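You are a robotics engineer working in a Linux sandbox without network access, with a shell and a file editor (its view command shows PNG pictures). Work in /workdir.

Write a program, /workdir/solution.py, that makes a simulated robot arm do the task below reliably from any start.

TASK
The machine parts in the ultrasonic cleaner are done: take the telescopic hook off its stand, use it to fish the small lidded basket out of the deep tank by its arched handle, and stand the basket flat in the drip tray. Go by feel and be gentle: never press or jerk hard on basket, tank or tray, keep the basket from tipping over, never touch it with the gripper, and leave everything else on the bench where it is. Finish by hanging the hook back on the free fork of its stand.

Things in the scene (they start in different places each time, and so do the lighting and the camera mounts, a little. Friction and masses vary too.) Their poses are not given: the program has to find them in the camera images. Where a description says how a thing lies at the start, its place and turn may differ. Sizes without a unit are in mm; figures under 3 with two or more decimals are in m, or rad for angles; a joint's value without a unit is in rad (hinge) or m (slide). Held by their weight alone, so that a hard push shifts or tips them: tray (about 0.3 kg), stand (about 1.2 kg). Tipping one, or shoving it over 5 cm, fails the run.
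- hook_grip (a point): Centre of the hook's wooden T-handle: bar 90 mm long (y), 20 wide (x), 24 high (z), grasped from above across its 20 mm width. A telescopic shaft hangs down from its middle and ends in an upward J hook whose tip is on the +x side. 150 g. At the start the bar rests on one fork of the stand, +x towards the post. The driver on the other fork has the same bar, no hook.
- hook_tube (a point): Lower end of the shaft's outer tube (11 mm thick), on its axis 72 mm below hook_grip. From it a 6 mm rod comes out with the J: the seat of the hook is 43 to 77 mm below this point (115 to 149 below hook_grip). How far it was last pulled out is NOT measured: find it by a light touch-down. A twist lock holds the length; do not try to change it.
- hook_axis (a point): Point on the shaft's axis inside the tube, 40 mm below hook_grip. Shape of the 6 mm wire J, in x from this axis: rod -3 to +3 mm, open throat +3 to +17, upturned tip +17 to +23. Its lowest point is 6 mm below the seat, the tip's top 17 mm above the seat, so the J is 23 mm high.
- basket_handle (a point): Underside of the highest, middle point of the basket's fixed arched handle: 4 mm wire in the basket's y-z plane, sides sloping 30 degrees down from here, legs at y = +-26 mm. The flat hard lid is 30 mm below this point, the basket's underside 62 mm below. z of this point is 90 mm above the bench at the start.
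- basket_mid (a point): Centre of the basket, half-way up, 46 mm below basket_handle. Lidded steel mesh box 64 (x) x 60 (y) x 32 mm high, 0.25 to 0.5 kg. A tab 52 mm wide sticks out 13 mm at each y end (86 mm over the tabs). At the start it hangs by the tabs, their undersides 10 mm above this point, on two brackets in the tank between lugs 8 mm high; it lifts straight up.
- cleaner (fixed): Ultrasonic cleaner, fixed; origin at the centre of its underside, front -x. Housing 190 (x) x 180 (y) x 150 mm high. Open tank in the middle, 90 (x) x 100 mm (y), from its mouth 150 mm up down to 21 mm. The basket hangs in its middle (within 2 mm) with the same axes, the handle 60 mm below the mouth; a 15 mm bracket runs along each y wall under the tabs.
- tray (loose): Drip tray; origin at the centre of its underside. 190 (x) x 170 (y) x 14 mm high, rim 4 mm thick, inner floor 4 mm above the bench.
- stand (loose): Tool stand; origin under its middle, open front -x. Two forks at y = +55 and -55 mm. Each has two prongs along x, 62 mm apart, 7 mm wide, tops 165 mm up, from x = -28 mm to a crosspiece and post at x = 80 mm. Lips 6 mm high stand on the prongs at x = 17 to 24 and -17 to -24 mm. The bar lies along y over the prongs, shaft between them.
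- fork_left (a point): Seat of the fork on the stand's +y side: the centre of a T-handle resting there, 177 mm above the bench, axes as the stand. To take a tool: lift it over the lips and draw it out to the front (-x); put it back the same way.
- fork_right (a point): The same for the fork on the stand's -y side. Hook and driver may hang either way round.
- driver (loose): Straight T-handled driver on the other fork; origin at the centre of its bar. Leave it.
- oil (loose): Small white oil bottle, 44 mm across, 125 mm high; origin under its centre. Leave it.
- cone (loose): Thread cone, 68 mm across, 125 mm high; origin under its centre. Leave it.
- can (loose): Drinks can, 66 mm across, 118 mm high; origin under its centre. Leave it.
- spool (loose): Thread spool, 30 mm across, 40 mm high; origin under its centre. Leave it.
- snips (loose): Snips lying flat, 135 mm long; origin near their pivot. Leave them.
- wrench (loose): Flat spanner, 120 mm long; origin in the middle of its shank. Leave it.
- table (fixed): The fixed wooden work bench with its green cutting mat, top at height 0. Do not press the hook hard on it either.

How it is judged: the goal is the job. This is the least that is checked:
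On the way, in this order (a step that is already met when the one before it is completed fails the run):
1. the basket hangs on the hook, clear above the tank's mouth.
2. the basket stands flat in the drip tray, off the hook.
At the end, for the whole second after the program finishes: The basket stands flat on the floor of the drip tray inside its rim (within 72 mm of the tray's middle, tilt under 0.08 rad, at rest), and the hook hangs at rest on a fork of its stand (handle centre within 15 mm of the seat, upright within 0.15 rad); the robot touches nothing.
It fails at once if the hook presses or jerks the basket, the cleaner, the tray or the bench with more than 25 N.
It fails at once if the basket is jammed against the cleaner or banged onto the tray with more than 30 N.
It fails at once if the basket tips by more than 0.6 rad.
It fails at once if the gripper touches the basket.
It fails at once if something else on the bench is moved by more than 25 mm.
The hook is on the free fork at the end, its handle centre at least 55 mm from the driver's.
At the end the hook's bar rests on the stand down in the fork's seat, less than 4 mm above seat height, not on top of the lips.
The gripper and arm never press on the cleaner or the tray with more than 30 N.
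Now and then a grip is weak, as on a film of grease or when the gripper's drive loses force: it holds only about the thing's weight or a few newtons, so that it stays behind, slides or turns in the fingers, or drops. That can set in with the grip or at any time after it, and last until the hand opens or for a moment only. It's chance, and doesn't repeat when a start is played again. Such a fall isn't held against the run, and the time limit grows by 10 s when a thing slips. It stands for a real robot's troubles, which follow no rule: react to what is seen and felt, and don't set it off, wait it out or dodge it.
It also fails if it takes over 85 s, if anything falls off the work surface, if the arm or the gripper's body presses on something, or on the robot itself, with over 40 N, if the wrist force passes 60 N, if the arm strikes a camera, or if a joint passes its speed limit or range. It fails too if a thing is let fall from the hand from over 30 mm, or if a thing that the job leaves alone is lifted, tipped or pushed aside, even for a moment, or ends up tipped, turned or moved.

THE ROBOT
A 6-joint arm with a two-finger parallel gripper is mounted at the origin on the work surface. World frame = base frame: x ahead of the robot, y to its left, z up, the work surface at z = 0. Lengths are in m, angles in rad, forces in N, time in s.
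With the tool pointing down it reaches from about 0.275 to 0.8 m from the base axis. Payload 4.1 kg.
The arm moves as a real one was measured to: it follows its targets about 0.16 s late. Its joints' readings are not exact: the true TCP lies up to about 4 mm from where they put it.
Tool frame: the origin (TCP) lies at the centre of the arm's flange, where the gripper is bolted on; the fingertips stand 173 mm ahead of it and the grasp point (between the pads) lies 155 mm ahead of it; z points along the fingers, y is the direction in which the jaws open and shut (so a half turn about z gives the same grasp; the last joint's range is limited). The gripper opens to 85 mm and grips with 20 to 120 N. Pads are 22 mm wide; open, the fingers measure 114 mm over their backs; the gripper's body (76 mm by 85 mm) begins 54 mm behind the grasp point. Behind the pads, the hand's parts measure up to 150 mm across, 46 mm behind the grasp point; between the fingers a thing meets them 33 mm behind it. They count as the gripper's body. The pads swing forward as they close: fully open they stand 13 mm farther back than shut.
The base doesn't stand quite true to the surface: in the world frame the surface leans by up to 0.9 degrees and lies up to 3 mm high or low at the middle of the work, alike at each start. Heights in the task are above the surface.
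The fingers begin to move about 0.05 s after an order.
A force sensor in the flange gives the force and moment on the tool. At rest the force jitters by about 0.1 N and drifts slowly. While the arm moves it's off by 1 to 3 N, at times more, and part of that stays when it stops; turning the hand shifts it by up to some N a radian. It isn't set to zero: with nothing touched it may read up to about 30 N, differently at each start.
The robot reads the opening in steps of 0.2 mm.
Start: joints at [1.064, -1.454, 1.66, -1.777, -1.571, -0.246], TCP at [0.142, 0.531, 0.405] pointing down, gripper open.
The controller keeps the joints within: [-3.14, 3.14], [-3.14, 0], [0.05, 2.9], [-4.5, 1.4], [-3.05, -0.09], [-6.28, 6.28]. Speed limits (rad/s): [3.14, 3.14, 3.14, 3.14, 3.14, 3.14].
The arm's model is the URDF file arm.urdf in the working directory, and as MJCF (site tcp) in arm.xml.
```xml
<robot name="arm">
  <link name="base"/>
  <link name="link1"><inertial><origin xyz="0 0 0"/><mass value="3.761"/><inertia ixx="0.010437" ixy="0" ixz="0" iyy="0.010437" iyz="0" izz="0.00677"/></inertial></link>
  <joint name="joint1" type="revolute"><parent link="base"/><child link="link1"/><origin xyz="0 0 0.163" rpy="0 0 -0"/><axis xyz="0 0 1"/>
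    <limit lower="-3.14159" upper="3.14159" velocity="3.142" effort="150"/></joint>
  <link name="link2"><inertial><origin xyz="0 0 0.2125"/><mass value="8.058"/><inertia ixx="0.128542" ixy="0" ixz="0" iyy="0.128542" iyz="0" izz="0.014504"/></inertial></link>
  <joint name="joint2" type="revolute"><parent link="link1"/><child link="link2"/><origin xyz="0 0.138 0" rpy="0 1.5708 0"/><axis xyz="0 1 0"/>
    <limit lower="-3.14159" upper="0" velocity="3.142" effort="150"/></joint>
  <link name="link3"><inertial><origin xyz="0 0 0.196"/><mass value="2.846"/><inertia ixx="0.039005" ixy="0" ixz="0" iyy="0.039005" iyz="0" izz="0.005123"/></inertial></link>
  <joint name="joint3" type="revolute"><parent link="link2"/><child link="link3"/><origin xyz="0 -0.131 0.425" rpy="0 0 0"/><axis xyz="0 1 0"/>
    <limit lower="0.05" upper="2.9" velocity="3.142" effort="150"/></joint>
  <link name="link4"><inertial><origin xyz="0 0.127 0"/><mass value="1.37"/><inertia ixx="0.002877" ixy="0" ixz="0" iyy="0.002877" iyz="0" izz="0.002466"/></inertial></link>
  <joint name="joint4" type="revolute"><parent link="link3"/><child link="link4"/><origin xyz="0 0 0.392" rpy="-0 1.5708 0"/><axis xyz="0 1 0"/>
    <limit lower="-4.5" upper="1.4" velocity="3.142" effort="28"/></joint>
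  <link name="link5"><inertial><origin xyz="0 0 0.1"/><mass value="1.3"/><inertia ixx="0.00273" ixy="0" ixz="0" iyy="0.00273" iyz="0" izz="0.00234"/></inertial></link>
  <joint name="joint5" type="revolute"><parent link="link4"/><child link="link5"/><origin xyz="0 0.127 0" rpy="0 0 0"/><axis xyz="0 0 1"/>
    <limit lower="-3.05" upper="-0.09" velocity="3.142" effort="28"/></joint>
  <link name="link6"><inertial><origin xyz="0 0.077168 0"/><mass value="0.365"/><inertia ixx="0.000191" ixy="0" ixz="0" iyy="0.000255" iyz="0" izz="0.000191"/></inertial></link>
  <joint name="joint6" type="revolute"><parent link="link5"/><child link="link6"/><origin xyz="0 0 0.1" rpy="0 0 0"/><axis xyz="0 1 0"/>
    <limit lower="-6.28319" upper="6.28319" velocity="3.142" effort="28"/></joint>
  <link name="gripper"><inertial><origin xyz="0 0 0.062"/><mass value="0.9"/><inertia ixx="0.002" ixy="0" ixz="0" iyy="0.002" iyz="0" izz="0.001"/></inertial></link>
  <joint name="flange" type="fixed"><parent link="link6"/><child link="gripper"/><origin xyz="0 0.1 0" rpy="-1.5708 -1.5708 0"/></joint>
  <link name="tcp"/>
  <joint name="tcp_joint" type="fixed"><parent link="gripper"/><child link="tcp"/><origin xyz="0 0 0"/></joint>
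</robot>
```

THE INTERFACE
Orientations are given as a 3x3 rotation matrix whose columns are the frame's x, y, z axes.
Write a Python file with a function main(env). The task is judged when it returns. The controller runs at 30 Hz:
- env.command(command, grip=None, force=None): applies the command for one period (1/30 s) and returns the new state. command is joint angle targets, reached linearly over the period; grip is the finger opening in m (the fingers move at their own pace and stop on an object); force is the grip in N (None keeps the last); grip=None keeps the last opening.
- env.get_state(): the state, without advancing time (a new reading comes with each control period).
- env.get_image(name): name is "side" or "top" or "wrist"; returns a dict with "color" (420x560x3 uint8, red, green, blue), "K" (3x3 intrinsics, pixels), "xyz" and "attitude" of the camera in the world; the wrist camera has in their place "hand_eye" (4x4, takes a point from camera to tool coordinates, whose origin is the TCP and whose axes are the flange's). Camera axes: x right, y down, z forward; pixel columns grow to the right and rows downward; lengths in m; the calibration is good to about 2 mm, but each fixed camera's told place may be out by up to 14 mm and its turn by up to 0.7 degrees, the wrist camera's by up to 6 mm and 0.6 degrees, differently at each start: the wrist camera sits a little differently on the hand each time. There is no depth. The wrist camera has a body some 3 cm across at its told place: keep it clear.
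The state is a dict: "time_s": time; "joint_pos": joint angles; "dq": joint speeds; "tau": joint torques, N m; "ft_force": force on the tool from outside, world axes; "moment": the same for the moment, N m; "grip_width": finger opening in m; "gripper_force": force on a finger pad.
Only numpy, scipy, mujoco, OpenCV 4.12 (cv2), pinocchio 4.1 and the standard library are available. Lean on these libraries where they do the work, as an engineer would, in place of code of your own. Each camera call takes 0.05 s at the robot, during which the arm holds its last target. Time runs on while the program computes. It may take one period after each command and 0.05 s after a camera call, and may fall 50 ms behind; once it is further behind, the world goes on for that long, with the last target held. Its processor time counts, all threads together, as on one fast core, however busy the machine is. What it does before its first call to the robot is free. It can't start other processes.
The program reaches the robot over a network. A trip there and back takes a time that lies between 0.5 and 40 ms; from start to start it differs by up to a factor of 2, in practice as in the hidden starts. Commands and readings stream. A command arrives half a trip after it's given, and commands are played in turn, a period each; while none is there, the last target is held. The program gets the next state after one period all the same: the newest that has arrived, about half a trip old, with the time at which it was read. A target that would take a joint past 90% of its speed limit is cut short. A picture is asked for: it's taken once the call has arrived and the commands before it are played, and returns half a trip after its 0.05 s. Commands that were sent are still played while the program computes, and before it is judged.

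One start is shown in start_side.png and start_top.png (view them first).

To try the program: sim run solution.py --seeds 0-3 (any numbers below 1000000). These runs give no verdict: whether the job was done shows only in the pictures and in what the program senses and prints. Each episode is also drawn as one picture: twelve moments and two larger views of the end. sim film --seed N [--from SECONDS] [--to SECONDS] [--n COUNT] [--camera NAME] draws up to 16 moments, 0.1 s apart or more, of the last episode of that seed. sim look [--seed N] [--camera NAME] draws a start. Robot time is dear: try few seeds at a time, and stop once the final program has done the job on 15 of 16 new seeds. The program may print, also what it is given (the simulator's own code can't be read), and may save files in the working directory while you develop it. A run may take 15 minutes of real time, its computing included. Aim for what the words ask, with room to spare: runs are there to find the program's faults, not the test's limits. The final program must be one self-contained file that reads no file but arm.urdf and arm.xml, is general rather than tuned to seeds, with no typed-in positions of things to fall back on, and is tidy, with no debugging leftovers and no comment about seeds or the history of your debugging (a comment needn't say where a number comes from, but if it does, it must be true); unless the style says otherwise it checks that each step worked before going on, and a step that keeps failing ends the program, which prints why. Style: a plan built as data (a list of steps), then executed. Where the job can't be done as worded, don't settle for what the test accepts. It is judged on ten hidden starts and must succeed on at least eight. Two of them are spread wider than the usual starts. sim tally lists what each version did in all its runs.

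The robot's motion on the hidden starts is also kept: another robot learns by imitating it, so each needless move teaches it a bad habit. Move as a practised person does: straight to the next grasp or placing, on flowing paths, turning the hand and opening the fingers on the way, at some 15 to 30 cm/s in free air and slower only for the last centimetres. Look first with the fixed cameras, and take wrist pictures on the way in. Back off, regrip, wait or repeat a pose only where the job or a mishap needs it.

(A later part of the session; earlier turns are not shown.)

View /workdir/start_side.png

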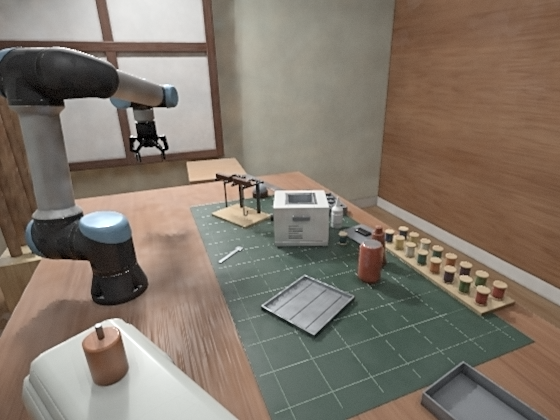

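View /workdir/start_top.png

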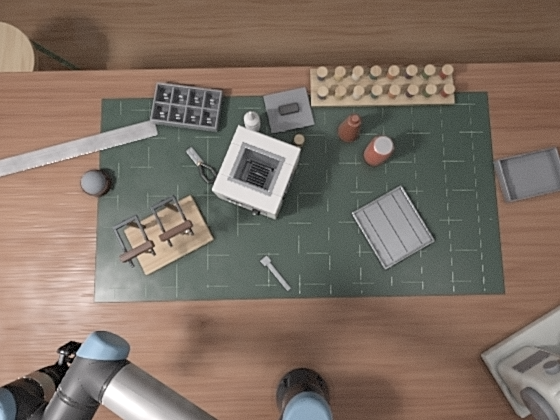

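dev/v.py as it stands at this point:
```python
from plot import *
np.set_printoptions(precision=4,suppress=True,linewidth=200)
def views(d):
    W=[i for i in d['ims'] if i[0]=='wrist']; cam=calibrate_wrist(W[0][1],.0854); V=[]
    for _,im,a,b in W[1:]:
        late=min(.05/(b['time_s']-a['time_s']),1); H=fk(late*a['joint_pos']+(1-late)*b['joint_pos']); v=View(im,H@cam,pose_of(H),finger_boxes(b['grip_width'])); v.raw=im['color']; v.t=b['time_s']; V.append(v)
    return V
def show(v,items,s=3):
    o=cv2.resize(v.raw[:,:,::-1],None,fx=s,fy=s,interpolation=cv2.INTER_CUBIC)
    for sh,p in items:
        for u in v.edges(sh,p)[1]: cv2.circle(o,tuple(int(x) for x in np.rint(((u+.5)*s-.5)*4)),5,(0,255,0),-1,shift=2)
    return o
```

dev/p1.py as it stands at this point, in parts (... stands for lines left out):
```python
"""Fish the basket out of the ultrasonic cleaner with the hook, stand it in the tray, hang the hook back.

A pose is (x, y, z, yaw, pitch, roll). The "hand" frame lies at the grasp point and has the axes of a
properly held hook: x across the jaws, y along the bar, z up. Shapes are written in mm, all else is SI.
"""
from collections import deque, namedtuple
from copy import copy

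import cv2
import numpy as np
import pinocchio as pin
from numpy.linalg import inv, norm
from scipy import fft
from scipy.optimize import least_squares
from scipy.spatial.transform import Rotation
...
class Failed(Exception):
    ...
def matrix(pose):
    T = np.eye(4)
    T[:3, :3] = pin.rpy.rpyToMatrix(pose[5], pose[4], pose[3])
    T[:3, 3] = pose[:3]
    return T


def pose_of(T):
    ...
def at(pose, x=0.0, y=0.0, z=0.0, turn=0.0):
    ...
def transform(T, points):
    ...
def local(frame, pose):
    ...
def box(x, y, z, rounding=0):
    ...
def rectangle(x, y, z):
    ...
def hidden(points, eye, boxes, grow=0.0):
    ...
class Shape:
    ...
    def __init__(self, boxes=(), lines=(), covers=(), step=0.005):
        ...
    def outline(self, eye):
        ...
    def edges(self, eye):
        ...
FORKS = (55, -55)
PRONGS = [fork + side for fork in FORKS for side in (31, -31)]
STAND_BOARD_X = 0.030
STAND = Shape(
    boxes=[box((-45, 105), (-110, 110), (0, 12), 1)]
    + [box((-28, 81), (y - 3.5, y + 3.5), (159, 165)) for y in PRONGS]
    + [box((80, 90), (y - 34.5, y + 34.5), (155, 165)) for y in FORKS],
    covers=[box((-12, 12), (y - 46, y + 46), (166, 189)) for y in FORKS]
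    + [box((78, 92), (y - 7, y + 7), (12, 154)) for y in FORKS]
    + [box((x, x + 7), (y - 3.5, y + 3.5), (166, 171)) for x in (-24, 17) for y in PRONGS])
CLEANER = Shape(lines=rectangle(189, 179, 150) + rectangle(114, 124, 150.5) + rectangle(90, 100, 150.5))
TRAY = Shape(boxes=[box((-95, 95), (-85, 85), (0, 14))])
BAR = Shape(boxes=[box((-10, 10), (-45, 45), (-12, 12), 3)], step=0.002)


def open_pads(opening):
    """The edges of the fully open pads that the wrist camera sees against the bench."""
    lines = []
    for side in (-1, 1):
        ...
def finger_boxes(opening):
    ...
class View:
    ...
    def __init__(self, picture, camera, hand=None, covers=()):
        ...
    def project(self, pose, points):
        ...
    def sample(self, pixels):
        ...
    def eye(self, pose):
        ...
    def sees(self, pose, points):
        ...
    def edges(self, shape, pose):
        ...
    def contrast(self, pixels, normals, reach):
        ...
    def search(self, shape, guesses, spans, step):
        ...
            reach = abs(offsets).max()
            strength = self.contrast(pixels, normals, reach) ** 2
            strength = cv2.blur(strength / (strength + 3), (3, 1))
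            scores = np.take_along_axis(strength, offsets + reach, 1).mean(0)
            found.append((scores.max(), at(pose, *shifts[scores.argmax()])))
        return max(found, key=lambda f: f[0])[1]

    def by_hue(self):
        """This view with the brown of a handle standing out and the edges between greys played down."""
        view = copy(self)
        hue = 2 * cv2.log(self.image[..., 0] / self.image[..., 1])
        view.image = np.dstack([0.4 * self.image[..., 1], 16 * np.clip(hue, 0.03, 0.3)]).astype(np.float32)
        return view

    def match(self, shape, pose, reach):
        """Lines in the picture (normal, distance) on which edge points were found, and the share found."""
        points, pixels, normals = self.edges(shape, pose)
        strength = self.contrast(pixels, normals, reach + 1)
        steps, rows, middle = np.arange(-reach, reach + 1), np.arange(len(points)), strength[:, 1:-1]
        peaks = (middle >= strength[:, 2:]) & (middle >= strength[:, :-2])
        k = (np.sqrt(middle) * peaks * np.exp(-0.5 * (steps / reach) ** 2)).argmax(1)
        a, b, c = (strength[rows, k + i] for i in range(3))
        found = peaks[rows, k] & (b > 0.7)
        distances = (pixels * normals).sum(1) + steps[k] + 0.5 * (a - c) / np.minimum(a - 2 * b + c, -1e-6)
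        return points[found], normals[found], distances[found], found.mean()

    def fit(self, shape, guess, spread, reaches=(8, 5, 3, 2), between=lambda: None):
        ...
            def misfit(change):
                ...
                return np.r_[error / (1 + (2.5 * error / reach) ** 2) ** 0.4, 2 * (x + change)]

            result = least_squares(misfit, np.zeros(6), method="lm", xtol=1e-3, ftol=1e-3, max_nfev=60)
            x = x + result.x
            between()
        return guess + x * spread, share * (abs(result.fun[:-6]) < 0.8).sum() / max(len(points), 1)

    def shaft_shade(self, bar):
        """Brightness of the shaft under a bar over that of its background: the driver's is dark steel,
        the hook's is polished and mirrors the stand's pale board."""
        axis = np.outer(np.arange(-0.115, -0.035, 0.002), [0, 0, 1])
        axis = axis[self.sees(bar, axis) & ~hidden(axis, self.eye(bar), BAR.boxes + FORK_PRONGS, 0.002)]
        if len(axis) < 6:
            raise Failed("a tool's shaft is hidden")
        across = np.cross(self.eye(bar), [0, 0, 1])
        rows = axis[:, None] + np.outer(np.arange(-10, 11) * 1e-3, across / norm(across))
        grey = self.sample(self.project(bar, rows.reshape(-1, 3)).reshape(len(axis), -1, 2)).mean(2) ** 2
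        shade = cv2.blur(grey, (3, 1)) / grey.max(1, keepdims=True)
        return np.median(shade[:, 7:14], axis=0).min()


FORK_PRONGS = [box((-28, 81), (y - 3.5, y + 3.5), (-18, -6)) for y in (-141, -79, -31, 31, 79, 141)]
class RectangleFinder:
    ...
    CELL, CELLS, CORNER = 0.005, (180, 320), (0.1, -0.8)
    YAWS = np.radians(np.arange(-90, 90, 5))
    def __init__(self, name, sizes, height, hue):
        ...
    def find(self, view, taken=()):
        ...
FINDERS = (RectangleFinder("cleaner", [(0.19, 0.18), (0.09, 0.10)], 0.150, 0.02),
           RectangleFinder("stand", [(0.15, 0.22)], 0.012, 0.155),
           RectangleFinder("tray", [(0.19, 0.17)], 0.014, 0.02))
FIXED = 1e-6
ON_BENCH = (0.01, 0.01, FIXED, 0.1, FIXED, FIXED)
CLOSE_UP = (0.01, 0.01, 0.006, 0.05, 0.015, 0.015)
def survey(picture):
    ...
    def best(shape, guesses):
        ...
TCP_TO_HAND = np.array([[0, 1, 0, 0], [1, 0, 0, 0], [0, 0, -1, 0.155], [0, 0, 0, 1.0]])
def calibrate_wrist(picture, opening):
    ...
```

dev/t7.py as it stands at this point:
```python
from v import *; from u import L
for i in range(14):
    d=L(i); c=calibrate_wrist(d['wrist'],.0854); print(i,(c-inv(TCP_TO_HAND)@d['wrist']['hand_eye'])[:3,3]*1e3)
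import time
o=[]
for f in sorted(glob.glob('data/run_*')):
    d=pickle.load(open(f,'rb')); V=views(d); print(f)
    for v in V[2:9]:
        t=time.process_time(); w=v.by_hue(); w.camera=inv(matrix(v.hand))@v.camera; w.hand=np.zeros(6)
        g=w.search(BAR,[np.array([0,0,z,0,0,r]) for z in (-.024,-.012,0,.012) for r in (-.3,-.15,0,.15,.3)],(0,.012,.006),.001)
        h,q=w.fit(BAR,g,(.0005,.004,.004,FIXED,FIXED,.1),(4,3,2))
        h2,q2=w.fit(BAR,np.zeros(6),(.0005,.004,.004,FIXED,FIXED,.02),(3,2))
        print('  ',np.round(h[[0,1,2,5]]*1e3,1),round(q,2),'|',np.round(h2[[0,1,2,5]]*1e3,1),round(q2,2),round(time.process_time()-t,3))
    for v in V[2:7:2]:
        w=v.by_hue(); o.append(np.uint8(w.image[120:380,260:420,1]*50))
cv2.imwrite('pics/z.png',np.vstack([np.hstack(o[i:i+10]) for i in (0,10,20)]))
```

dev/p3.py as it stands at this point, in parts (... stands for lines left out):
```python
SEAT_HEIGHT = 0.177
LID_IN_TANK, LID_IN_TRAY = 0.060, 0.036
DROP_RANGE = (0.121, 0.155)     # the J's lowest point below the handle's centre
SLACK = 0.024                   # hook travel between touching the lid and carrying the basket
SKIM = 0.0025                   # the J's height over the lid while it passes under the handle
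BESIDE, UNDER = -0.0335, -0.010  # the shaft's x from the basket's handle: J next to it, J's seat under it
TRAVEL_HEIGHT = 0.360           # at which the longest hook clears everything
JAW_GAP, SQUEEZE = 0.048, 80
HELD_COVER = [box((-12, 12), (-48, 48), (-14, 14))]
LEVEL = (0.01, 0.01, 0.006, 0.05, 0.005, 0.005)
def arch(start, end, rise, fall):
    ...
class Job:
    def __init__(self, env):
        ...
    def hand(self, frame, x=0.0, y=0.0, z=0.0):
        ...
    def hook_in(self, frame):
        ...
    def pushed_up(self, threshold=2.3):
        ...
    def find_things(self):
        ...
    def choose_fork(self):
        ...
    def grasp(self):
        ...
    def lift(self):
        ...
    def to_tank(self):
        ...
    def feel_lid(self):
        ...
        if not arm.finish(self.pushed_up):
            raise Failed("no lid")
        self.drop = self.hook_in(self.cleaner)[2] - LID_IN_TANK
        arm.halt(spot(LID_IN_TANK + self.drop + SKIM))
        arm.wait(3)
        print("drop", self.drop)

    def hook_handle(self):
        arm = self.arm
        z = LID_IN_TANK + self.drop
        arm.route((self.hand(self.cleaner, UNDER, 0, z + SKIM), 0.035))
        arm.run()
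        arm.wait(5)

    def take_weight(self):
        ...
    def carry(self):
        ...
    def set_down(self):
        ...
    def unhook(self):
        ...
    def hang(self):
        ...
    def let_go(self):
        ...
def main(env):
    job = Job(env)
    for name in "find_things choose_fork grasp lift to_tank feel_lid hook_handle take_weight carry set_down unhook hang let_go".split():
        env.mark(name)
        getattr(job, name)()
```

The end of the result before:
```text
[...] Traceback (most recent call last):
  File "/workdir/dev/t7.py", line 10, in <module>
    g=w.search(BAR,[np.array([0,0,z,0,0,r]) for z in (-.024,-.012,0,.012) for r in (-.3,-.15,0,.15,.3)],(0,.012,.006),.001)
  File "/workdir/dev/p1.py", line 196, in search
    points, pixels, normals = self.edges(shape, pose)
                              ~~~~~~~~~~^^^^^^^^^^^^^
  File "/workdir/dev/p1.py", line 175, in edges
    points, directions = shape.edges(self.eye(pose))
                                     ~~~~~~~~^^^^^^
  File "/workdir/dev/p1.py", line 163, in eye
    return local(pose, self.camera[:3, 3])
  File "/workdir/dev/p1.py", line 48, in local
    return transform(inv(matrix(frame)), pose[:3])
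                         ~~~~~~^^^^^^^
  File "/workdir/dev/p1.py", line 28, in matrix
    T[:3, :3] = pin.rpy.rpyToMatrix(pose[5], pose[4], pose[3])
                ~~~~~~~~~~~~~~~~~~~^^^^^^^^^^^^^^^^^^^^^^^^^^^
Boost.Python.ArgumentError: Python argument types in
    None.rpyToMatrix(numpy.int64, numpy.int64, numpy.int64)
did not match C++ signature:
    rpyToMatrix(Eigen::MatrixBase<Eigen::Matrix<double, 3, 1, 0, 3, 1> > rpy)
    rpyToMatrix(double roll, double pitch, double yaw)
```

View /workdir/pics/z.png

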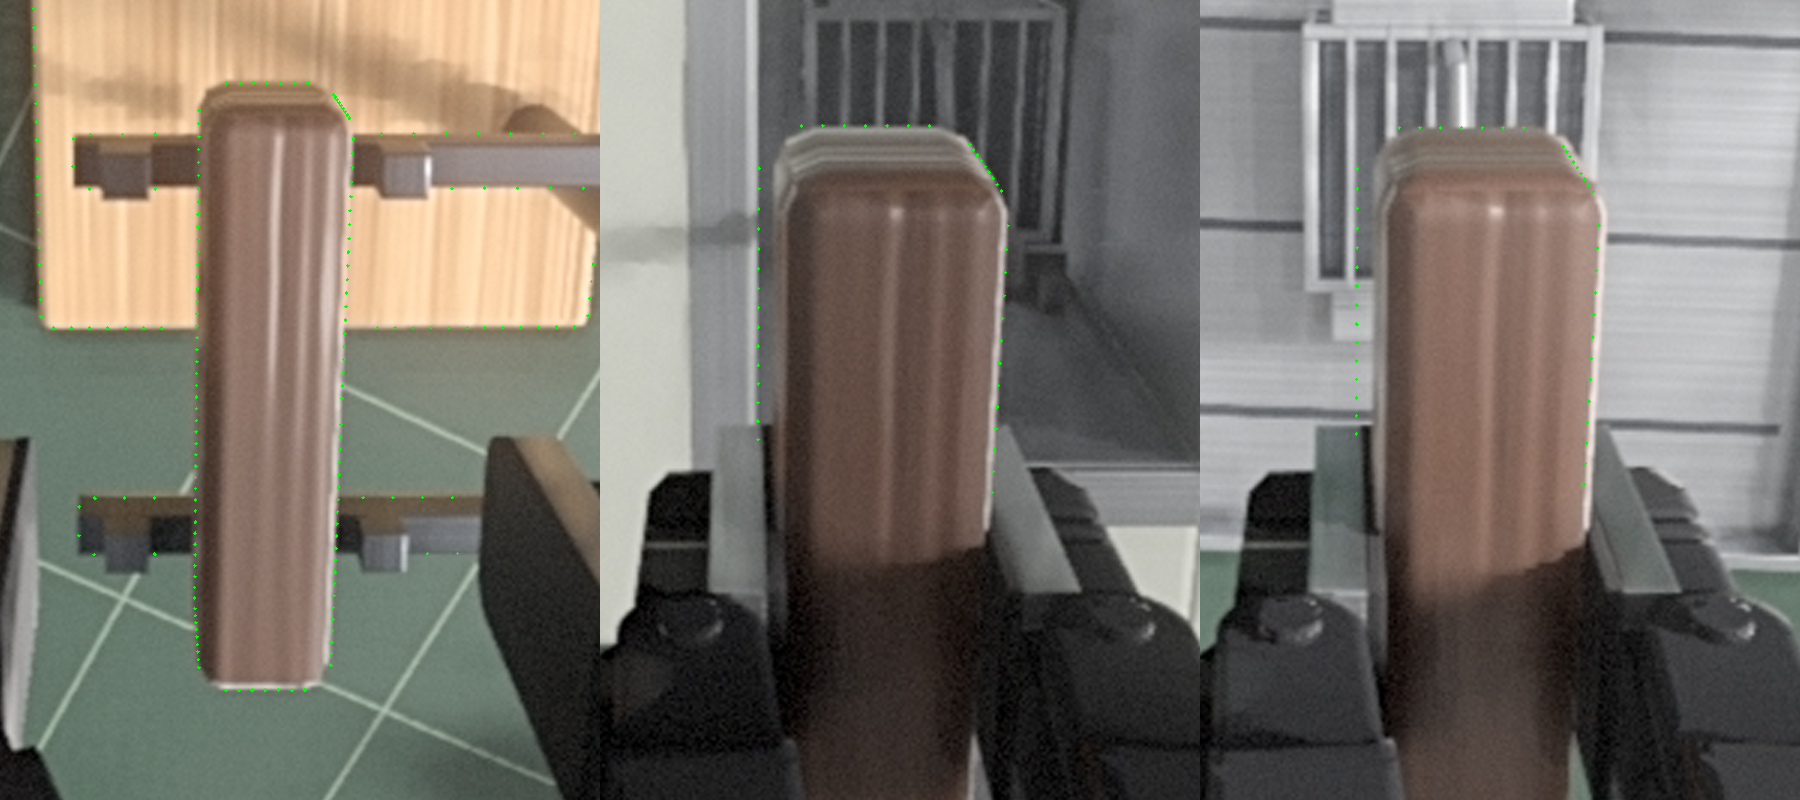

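```bash
cd /workdir; sed -i 's/pin.rpy.rpyToMatrix(pose\[5\], pose\[4\], pose\[3\])/pin.rpy.rpyToMatrix(np.array(pose[:2:-1], float))/' dev/p1.py; python dev/t7.py | tail -n +15
```

View /workdir/pics/z.png

```text
data/run_3527147.pkl
   [   0.3   -1.6    1.8 -215.9] 0.86 | [ 0.2 -0.3 -3.1 -2.4] 0.61 0.068
   [  0.1   0.3  -3.7 -12.4] 0.65 | [-0.1  0.4 -2.9 -1.1] 0.55 0.07
   [ 0.2  0.2 -4.3 -1.2] 0.98 | [ 0.1 -0.4 -3.7 -4.7] 0.86 0.064
   [ 0.1  0.1 -4.4  8.1] 0.98 | [ 0.   0.1 -3.9  0.1] 0.86 0.071
   [ 0.2 -0.2 -5.3 22.7] 0.8 | [ 0.1 -0.4 -4.2 -1.1] 0.82 0.057
   [ 0.   0.1 -4.1 14.3] 0.58 | [-0.1 -0.3 -3.  -2.1] 0.59 0.065
   [  0.1   1.7  10.8 293.7] 0.4 | [-0.1 -0.4 -2.1 -2.1] 0.41 0.063
data/run_3578224.pkl
   [   0.3    1.3    5.  -309.1] 0.7 | [ 0.2 -0.5 -0.9 -1.3] 0.45 0.053
   [ 0.3 -0.8 -4.2 83.4] 0.91 | [ 0.3 -0.5 -1.7  1.4] 0.86 0.054
   [  0.2  -0.8  -4.3 -31.6] 0.8 | [ 0.  -0.2 -0.8  2.4] 0.73 0.055
   [   0.2   -3.     1.9 -253.1] 0.71 | [-0.  -0.2 -0.9  0.7] 0.66 0.058
   [ 0.  -1.7 -4.8 10. ] 0.55 | [-0.1 -0.6 -0.6  1.2] 0.43 0.056
   [-0.  -2.1 -4.2 -5.3] 0.44 | [-0.2 -0.1 -3.  -1.1] 0.52 0.063
   [   0.3    1.3    3.5 -258.4] 0.91 | [ 0.3 -0.8 -2.2 -0.6] 0.75 0.056
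data/run_3605196.pkl
   [   0.2   -3.3   -6.2 -171.7] 0.88 | [-0.2 -0.   1.   1.1] 0.34 0.048
   [  0.   -1.3 -22.9 125.6] 0.59 | [ 0.4 -0.3  0.  -0.4] 0.44 0.051
   [  0.   -1.3 -23.2 125.2] 0.6 | [ 0.1 -0.4 -0.3  0.1] 0.51 0.046
   [  0.1  -1.3 -23.3 115.3] 0.6 | [ 0.1 -0.3  0.3  0.3] 0.4 0.047
   [  0.   -1.3 -22.7 119.1] 0.53 | [ 0.3 -0.2  0.3 -0.3] 0.44 0.052
   [  0.    7.5 -22.4 135.8] 0.39 | [ 0.4 -0.1  0.8  1.1] 0.53 0.052
   [   0.1    3.4   14.6 -182. ] 0.64 | [0.5 0.1 1.7 1.3] 0.5 0.051
data/run_3720071.pkl
   [   0.2    1.5    4.9 -315.2] 0.77 | [ 0.  -0.2 -4.   0.8] 0.61 0.071
   [  0.    0.4  -3.8 -20.8] 0.76 | [-0.1  0.7 -1.3  1.2] 0.56 0.074
   [  0.3   0.2  -5.1 -18. ] 0.87 | [ 0.2  0.5 -2.3  1.9] 0.67 0.081
   [ -0.1  -1.1  -2.1 -62.3] 0.86 | [-0.3  0.5 -2.9 -2.5] 0.8 0.081
   [  0.3  -1.4  -3.4 -65.8] 0.88 | [ 0.2 -0.9  0.4 -1.6] 0.7 0.077
   [  0.3  -1.3  -3.1 -68.9] 0.93 | [ 0.3  0.5 -1.9  0.5] 0.67 0.082
   [ 0.3 -0.7 -8.  95. ] 0.73 | [ 0.3 -1.2 -1.4 -0. ] 0.66 0.083
data/run_3761546.pkl
   [  0.1  -2.9  -2.5 -32.2] 0.86 | [ 0.  -1.  -2.8 -3. ] 0.66 0.075
   [ 0.1 -1.2 -3.4 21.9] 0.8 | [ 0.  -0.4 -2.4 -0.8] 0.8 0.066
   [  0.2  -0.9  -2.9 -14.8] 0.98 | [ 0.1 -0.8 -2.7 -3.5] 0.98 0.062
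   [  0.3  -3.   -2.8 -24.9] 0.88 | [ 0.1 -1.  -3.  -0.9] 0.8 0.065
   [-0.  -1.  -3.3 21.7] 0.82 | [-0.1 -0.8 -2.4  0.7] 0.8 0.054
   [ 0.1 -1.  -3.2  1.2] 0.8 | [ 0.  -0.9 -2.6 -2.1] 0.75 0.062
   [  0.3  -3.2  -3.6 -20.8] 0.74 | [ 0.1 -1.2 -3.5 -0.7] 0.57 0.062
data/run_3773397.pkl
   [ 0.1 -9.4 -2.9 -1.1] 0.61 | [-0.  -1.7 -2.5 -2.1] 0.77 0.066
   [ 0.1 -0.5 -3.2 12. ] 0.75 | [ 0.  -0.4 -2.5 -0.3] 0.7 0.068
   [  0.2  -0.4  -2.9 -11.5] 0.82 | [ 0.1 -0.4 -2.9 -3.1] 0.82 0.067
   [ 0.  -0.6 -3.3 19.9] 0.73 | [-0.  -0.5 -2.5 -0.3] 0.73 0.066
   [ 0.  -0.7 -3.8 26.2] 0.84 | [-0.1 -0.6 -2.5  1.9] 0.77 0.057
   [  0.3  -1.8  -3.2 -16.2] 0.91 | [ 0.1 -0.4 -3.  -2.3] 0.8 0.059
   [  0.2  -6.4  -3.2 -12.1] 0.66 | [ 0.2 -1.7 -3.3 -1.9] 0.7 0.064
data/run_3882588.pkl
   [ 0.3 -0.3 -5.6 -6.6] 0.82 | [ 0.1 -0.3  0.5 -0.7] 0.6 0.059
   [ 0.1  0.1 -6.6 99.1] 0.82 | [ 0.  -1.  -3.5 -5.4] 0.75 0.064
   [  0.1   0.5  -4.  -22.4] 0.98 | [-0.  -0.6 -0.3  1. ] 0.65 0.061
   [-0.   0.3 -4.6 24.1] 0.78 | [-0.3 -0.8 -2.3 -5.7] 0.63 0.065
   [ 0.2 -0.2 -4.8  2.6] 0.75 | [ 0.1 -1.3 -3.9 -5.1] 0.86 0.061
   [  0.2   0.1  -8.  160.8] 0.84 | [ 0.2 -0.7 -0.9  0.1] 0.59 0.062
   [   0.4    1.9    2.2 -258.2] 0.8 | [ 0.2 -0.9 -2.3 -0.8] 0.75 0.062
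data/run_3937314.pkl
   [ -0.   -2.6   2.7 278.9] 0.66 | [ 0.2 -0.6 -2.5 -0.8] 0.64 0.061
   [-0.2  0.2 -1.  -2.4] 0.76 | [-0.2  0.2 -0.9 -0.9] 0.8 0.064
   [ 0.1 -0.2 -2.9  9.8] 0.68 | [ 0.1 -0.1 -2.3 -0.5] 0.68 0.061
   [ 0.2 -0.3 -2.6 -2. ] 0.8 | [ 0.2 -0.4 -2.3 -0.7] 0.77 0.059
   [ 0.1 -0.4 -3.1 23.6] 0.66 | [-0.  -0.2 -2.   0.1] 0.61 0.069
   [ 0.1 -0.2 -2.  -1.4] 0.66 | [-0.  -0.1 -1.6 -0.4] 0.66 0.065
   [  0.1  -1.2  16.7 -17.7] 0.56 | [-0.1 -0.5 -1.7  0.5] 0.52 0.066
data/run_3955724.pkl
   [ 0.  -0.5 -2.7 -0. ] 0.64 | [-0.1 -0.4 -2.1 -1.5] 0.66 0.069
   [ 0.3 -0.4 -3.8  1.7] 0.82 | [ 0.  -0.2 -2.8 -0.8] 0.77 0.056
   [ 0.2 -0.3 -3.6 -2.4] 0.86 | [ 0.2 -0.3 -3.3 -1.6] 0.89 0.059
   [   0.2    1.6    3.4 -275.2] 0.78 | [ 0.2 -0.3 -3.5 -2.1] 0.77 0.061
   [-0.2 -0.3 -3.1 13.7] 0.77 | [-0.4 -0.2 -2.1  0.8] 0.77 0.064
   [-0.1 -0.8 -2.8  8.4] 0.55 | [-0.2 -0.  -2.  -3. ] 0.59 0.066
   [  -0.     3.2    1.1 -142.8] 0.68 | [-0.1 -0.5 -2.3 -1. ] 0.7 0.061
data/run_3992960.pkl
   [  0.2  -2.4  -5.2 -21.1] 0.86 | [ 0.  -0.7 -4.6 -4.1] 0.7 0.073
   [  0.1  -0.6  -3.7 -38.8] 0.68 | [-0.2 -0.3 -3.  -6. ] 0.68 0.066
   [  0.1  -0.6  -4.1 -32.8] 1.0 | [ 0.1 -0.5 -4.  -6. ] 0.98 0.058
   [  0.1  -0.5  -3.8 -38.7] 0.89 | [-0.  -0.5 -3.8 -5.4] 0.84 0.071
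   [  0.1  -2.1  -4.3 -16.1] 0.69 | [-0.  -0.8 -3.8 -2.1] 0.77 0.069
   [  0.1  -2.   -4.  -35.7] 0.65 | [-0.2 -0.6 -3.2 -5.1] 0.57 0.08
   [   0.2    1.1    3.4 -274. ] 0.57 | [ 0.4 -0.1 -2.  -0.6] 0.43 0.068
```

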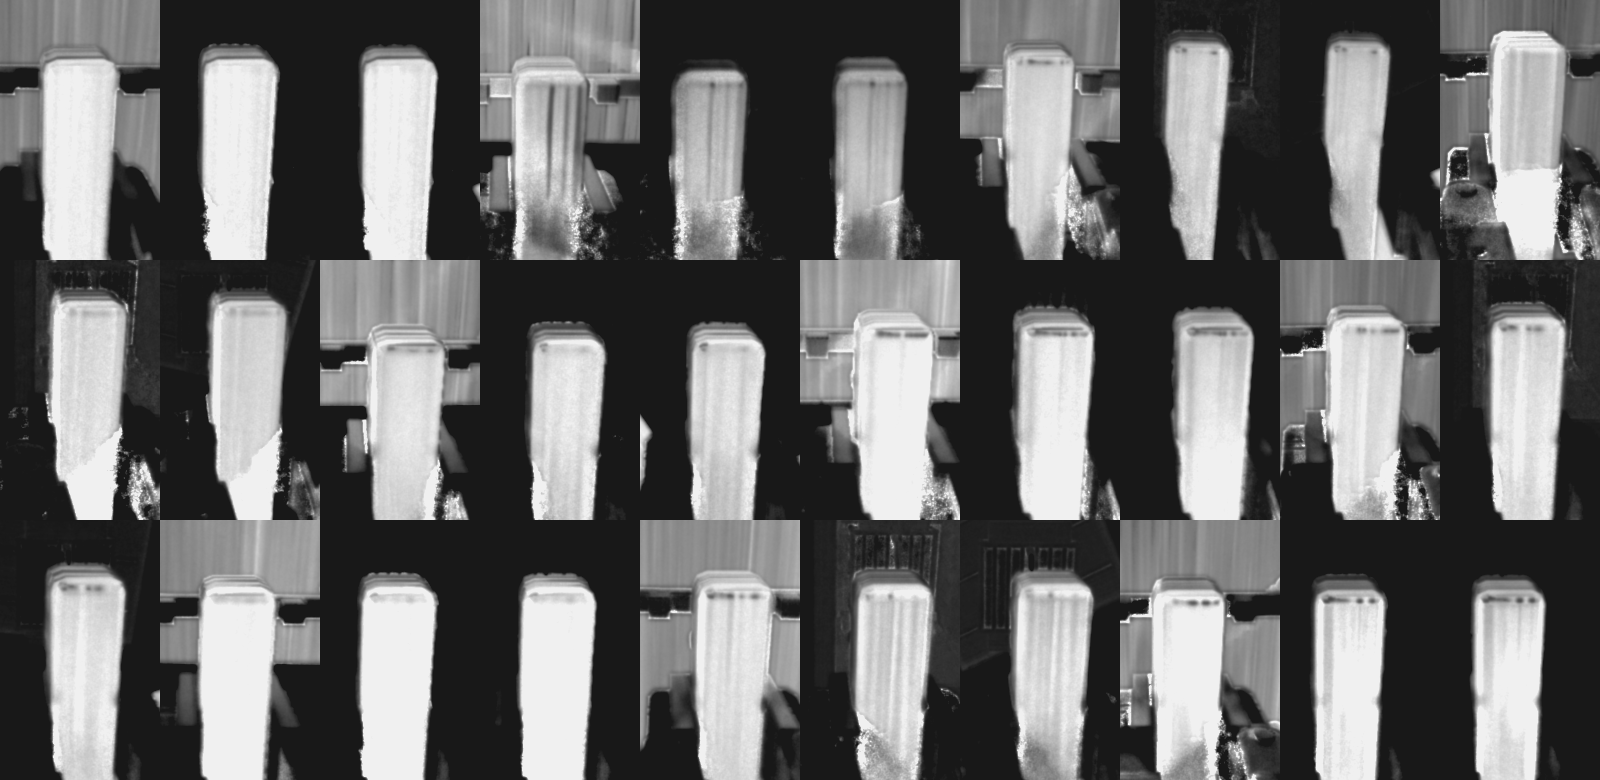

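```bash
cd /workdir; python - <<'E'
s=open('dev/p1.py').read()
a=s.index('    def by_hue(self'); b=s.index('    def match(self')
s=s[:a]+s[b:]
s=s.replace("from copy import copy\n","")
s=s.replace('''    def shaft_shade(self, bar):''','''    def bar_in_hand(self):
        """The held bar's shift (y, z) from the grasp point, found by its red-brown, and how well it shows."""
        shifts = np.stack(np.meshgrid(0, np.arange(-12, 13), np.arange(-30, 23)), -1).reshape(-1, 1, 3)
        border = [((x, y, 8), (np.sign(x), 0, 0)) for x in (-10, 10) for y in range(20, 40, 3)]
        border += [((x, 45, 5), (0, 1, 0)) for x in (-5, -2, 2, 5)]
        points, outward = np.array(border).transpose(1, 0, 2)
        red, green, blue = cv2.split(cv2.log(self.image))
        brown = np.clip((2 * red - 3.2 * green + 1.2 * blue - 0.06) / 0.12, 0, 1)
        score = 0
        for depth in (-2.0, -0.7, 0.7, 2.0):
            pixels = self.project(self.hand, (points + depth * outward + shifts).reshape(-1, 3) / 1000)
            pixels = pixels.reshape(len(shifts), -1, 2).astype(np.float32)
            score -= np.sign(depth) / 2 * cv2.remap(brown, pixels, None, cv2.INTER_LINEAR).mean(1)
        return shifts[score.argmax(), 0, 1:] / 1000, score.max()

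    def shaft_shade(self, bar):''')
open('dev/p1.py','w').write(s)
E
cat > dev/t7.py <<'E'
from v import *
import time
o=[]
for f in sorted(glob.glob('data/run_*')):
    d=pickle.load(open(f,'rb')); V=views(d); r=[]
    for v in V[1:10]:
        t=time.process_time(); h,q=v.bar_in_hand(); r.append(f'{h[0]*1e3:3.0f} {h[1]*1e3:3.0f} {q:.2f} |')
    print(f[9:16],*r,round(time.process_time()-t,3))
    for v in (V[2],V[4],V[8]):
        red, green, blue = cv2.split(cv2.log(v.image)); o.append(np.uint8(np.clip((2 * red - 3.2 * green + 1.2 * blue - 0.06) / 0.12, 0, 1)[120:380,260:420]*255))
cv2.imwrite('pics/z.png',np.vstack([np.hstack(o[i:i+10]) for i in (0,10,20)]))
E
python dev/t7.py
```

View /workdir/pics/z.png

```text
3527147  10  22 0.35 |   0  -2 0.76 |   0  -2 0.81 |   0  -1 0.82 |   0  -2 0.82 |   0  -2 0.80 |   0  -2 0.83 |  -1  -4 0.74 |   7 -30 0.43 | 0.007
3578224   4  -8 0.40 |  -5 -14 0.50 | -12  -5 0.42 |  -2  -4 0.56 |  -2  -4 0.62 |  -2  -5 0.50 |  -2  -5 0.53 |  -5 -15 0.46 |   7 -28 0.37 | 0.007
3605196  -2 -30 0.44 |  -2 -10 0.72 |  -1 -16 0.63 |  -1 -17 0.57 |  -1 -16 0.58 |  -1 -18 0.75 |  -1 -17 0.75 |  -1 -18 0.69 | 0.008
3720071  12   1 0.43 |   2  -4 0.82 |  -1  -5 0.61 |   0  -5 0.56 |   0  -3 0.60 |   0  -2 0.72 |   0  -3 0.77 |   2  -4 0.84 |   7 -30 0.15 | 0.009
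3761546   1 -30 0.21 |  -1  -2 0.78 |   0   0 0.82 |  -1  -2 0.81 |   0   0 0.81 |   1  -2 0.81 |   1  -2 0.83 |   1  -2 0.85 |   7 -30 0.24 | 0.006
3773397   2   7 0.09 |  -5   0 0.64 |   2  -1 0.77 |   2   0 0.77 |   1   0 0.79 |   2  -2 0.78 |   2  -1 0.78 |   2  -1 0.78 |   7 -30 0.13 | 0.009
3882588  10 -30 0.41 |   1  -4 0.74 |   1  -1 0.73 |   1  -2 0.66 |   0  -2 0.71 |   1  -3 0.77 |   1  -2 0.76 |   1  -3 0.81 |   7 -30 0.24 | 0.007
3937314  11  22 0.48 |   1  -1 0.88 |   2   1 0.88 |   1   1 0.90 |   1   1 0.92 |   2   1 0.89 |   2   1 0.91 |   1  -1 0.87 |   7 -30 0.47 | 0.009
3955724  12   4 0.39 |   1  -1 0.72 |   0   0 0.70 |   0   1 0.63 |   0   0 0.70 |  -2  -5 0.72 |  -1  -3 0.73 |   2  -3 0.73 |   7 -30 0.15 | 0.007
3992960  12 -27 0.53 |  -1  -2 0.82 |   0  -1 0.79 |  -1  -2 0.79 |  -1  -2 0.81 |   1  -3 0.80 |   1  -2 0.79 |  -1  -3 0.82 |   7 -30 0.48 | 0.011
```

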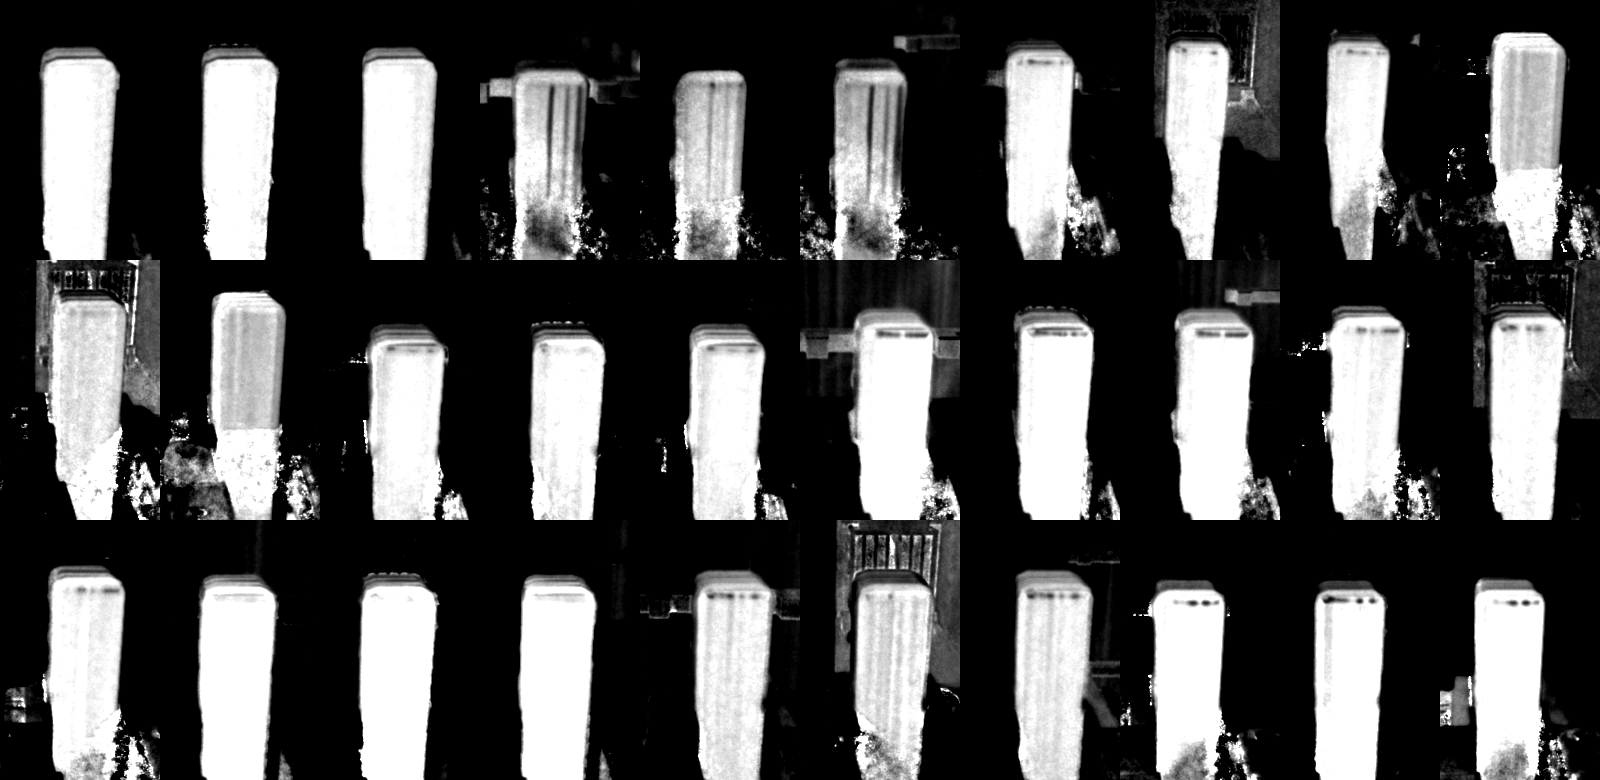

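```bash
cd /workdir; python - <<'E'
s=open('dev/p1.py').read()
a=s.index('    def bar_in_hand(self'); b=s.index('    def shaft_shade(self')
s=s[:a]+'''    def bar_in_hand(self):
        """The held bar's shift (y, z) from the grasp point, by its outline and colour, and how well it shows."""
        points, pixels, normals = self.edges(BAR, self.hand)
        near_end = points[:, 1] > 0.016
        points, pixels, normals = points[near_end], pixels[near_end], normals[near_end]
        normals *= np.sign(((pixels - pixels.mean(0)) * normals).sum(1))[:, None]
        shifts = np.stack(np.meshgrid(0, np.arange(-10, 11), np.arange(-28, 22)), -1).reshape(-1, 1, 3) / 1000
        outlines = self.project(self.hand, (points + shifts).reshape(-1, 3)).reshape(len(shifts), -1, 2)

        def brown(offset):
            logs = np.log(self.sample(outlines + offset * normals))
            return np.clip((logs @ np.float32([2, -3.2, 1.2]) - 0.04) / 0.08, 0, 1)

        step = ((self.sample(outlines + normals) - self.sample(outlines - normals)) ** 2).sum(2)
        score = (step / (step + 3) + 0.5 * brown(-12) - 0.5 * brown(4)).mean(1)
        return shifts[score.argmax(), 0, 1:], score.max()

'''+s[b:]
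open('dev/p1.py','w').write(s)
E
python dev/t7.py
```

```text
3527147   8 -25 0.65 |   0  -2 1.12 |   0  -3 1.06 |   0  -3 1.24 |   0  -3 1.25 |   0  -3 1.11 |   0  -3 1.06 |   0  -2 1.02 |   5 -28 0.40 | 0.006
3578224   1 -11 0.62 |  -1  -4 1.00 |  -2   0 1.04 |   0  -1 1.03 |   0   0 1.08 |  -2  -4 0.97 |  -2  -4 0.99 |  -1  -4 1.01 |   2 -28 0.53 | 0.007
3605196  -4 -27 0.65 |  -3  -9 1.05 |   0 -17 0.75 |   0 -16 0.76 |   2  -3 0.77 |   0 -17 0.87 |   2  -4 0.77 |   0 -17 1.04 | 0.007
3720071   9 -28 0.73 |   0  -2 1.22 |   0  -5 0.88 |   1  -2 0.80 |   0  -4 0.77 |  -1  -1 0.95 |   0  -4 1.12 |  -1  -5 1.04 |   6 -26 0.39 | 0.009
3761546  -1 -21 0.42 |  -2  -3 1.03 |  -1  -2 1.21 |  -1  -2 1.27 |  -1  -2 1.15 |  -1  -2 1.11 |  -1  -2 1.09 |  -1  -3 0.95 |   2 -28 0.42 | 0.006
3773397  -5 -24 0.28 |  -1  -3 0.72 |   0  -2 0.99 |   0  -2 1.03 |   0  -2 1.01 |  -1  -3 0.98 |   0  -2 1.05 |  -1  -3 0.79 |   5 -10 0.28 | 0.006
3882588  10 -28 0.69 |   0  -5 1.15 |   1  -2 0.99 |   1  -1 0.97 |   1  -2 0.93 |  -1  -2 0.90 |   1   0 0.97 |   0  -4 1.06 |   8 -22 0.41 | 0.006
3937314  -2 -25 0.61 |   0   0 1.06 |   0  -1 1.19 |   0   0 1.20 |   0   0 1.18 |   0   0 1.05 |   0   0 1.14 |   0   0 0.91 |   2 -28 0.57 | 0.007
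3955724   8 -28 0.54 |   0  -2 1.04 |   0  -2 0.94 |   0  -2 0.84 |   0  -2 0.88 |   0  -2 0.97 |   0  -3 0.89 |   0  -2 1.04 |   2 -26 0.29 | 0.008
3992960  10 -28 0.65 |  -2  -4 1.20 |  -1  -4 1.03 |   0  -3 1.20 |  -1  -5 1.16 |  -1  -4 1.12 |  -2  -4 1.04 |  -2  -4 1.12 |   5 -28 0.54 | 0.008
```

```bash
cd /workdir; sed -i 's/score = (step \/ (step + 3) + 0.5 \* brown(-12) - 0.5 \* brown(4)).mean(1)/score = (step \/ (step + 3) + 0.4 * (brown(-5) + brown(-11)) - 0.6 * brown(3)).mean(1)/; s/BAR = Shape(boxes=\[box((-10, 10), (-45, 45), (-12, 12), 3)\]/BAR = Shape(boxes=[box((-9.7, 9.7), (-45, 45), (-12, 12), 4)]/' dev/p1.py; python dev/t7.py; cat > dev/t8.py <<'E'
from v import *
for f in sorted(glob.glob('data/run_*')):
    d=pickle.load(open(f,'rb')); t=np.array([l[2]['time_s'] for l in d['log']]); F=np.array([l[2]['ft_force'] for l in d['log']]); m={k:v for v,k in d['marks']}
    z=np.array([fk(l[2]['joint_pos'])[2,3] for l in d['log']])
    e=np.array([F[i,2]-np.median(F[i-9:i-1,2]) if i>9 else 0 for i in range(len(t))]); w=(t>m['feel_lid'])&(t<m['hook_handle']-.3)&(z<.228)
    i=np.searchsorted(t,m['hook_handle']); E=np.array([norm(F[i]-np.median(F[max(i-9,0):i-1],0)) if i>9 else 0 for i in range(len(t))])
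    fr=(t<m['hook_handle']-.5)&(t>m['to_tank'])|(t>m['carry'])&(t<m['set_down'])
    print(f[9:16],e[w].std().round(2),e[w].max().round(2),np.round(F[i-6:i+3,2]-F[i-15:i-6,2].mean(),1),E[fr].max().round(1), 'lag',np.round(np.median((z-np.array([fk(l[0])[2,3] for l in d['log']]))[w][-5:])/.008,3))
E
python dev/t8.py
```

```text
3527147   9 -28 0.80 |   1  -1 1.39 |   1  -1 1.38 |   1  -1 1.52 |   1  -1 1.50 |   1  -1 1.35 |   1  -1 1.42 |   1  -1 1.27 |   5 -28 0.40 | 0.007
3578224  -2 -26 0.84 |  -1  -2 1.20 |  -1   2 1.26 |   1   2 1.20 |  -1  -2 1.23 |  -1  -2 1.18 |  -1  -2 1.23 |   0  -1 1.18 |   3 -26 0.71 | 0.006
3605196  -4 -28 0.75 |  -2  -9 1.22 |   1 -10 0.92 |   1  -8 1.00 |   1 -10 1.14 |   0 -15 1.15 |   1 -10 1.02 |   1 -15 1.18 | 0.007
3720071  10 -25 0.87 |   0  -2 1.54 |   1  -2 1.00 |   1   0 1.01 |   1  -2 1.02 |   0   0 1.16 |   1  -2 1.41 |   0  -3 1.40 |   7 -23 0.48 | 0.007
3761546  -3 -28 0.54 |  -1  -1 1.28 |   0   0 1.36 |   0   0 1.42 |  -1   0 1.38 |   0   0 1.37 |  -1  -1 1.31 |  -1  -1 1.15 |   6 -22 0.48 | 0.008
3773397  -7 -28 0.39 |   0  -1 0.95 |   0   0 1.21 |   1   4 1.24 |   0  -1 1.24 |   0   0 1.31 |   0  -1 1.32 |   0  -1 1.11 |   3 -23 0.44 | 0.008
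3882588  10 -28 0.74 |   1  -2 1.37 |   1  -2 1.12 |   1  -2 1.09 |   1  -2 1.09 |   1  -2 1.20 |   1  -1 1.18 |   1  -2 1.30 |   7 -21 0.46 | 0.008
3937314  -1 -28 0.72 |   1   2 1.38 |   1   2 1.34 |   1   2 1.44 |   1   2 1.44 |   1   0 1.38 |   1   2 1.48 |   0   0 1.18 |   7 -28 0.61 | 0.01
3955724   9 -28 0.74 |   0   0 1.27 |   1   0 1.07 |   1   0 1.00 |  -1  -1 1.05 |   0  -1 1.24 |   1   0 1.09 |   0   0 1.29 |   2 -28 0.40 | 0.008
3992960  10 -27 0.83 |  -1  -2 1.45 |  -1  -1 1.32 |  -1  -1 1.36 |   1   1 1.28 |  -1  -2 1.35 |  -1  -1 1.34 |  -1  -2 1.41 |   8 -11 0.54 | 0.007
3527147 0.34 0.81 [ 0.1  0.1 -0.1  2.3  6.3  8.4  3.3 -0.4 -0. ] 2.4 lag 0.161
3578224 0.43 1.06 [-0.3 -0.3 -0.   5.5  9.1 11.9  5.9 -0.3 -0.4] 3.1 lag 0.206
3605196 0.23 0.34 [0.6 0.5 0.8 3.4 6.5 8.8 4.3 0.6 0.7] 6.3 lag 0.239
3720071 0.33 0.66 [-0.2 -0.2  2.1  5.7  8.3 11.1  5.  -1.1 -1.1] 3.2 lag 0.161
3761546 0.42 0.83 [ 0.1 -0.   0.1  5.5  8.6 11.4  5.5 -0.  -0.6] 2.8 lag 0.203
3773397 0.4 0.88 [-0.6 -0.2  1.7  5.4  7.4  9.3  4.2 -0.1 -0. ] 2.4 lag 0.159
3882588 0.31 0.7 [0.1 0.1 0.7 4.7 7.4 8.4 2.3 0.2 0.2] 2.4 lag 0.152
3937314 0.34 0.82 [-0.4 -0.1 -0.2  4.3  7.1  8.6  2.  -0.1  0.3] 2.6 lag 0.153
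3955724 0.35 0.8 [-0.2 -0.2  0.4  5.   8.  10.3  4.6 -0.2  0. ] 3.5 lag 0.162
3992960 0.43 1.31 [0.2 0.5 0.4 3.1 5.8 7.7 3.  0.  0.1] 2.6 lag 0.16
```

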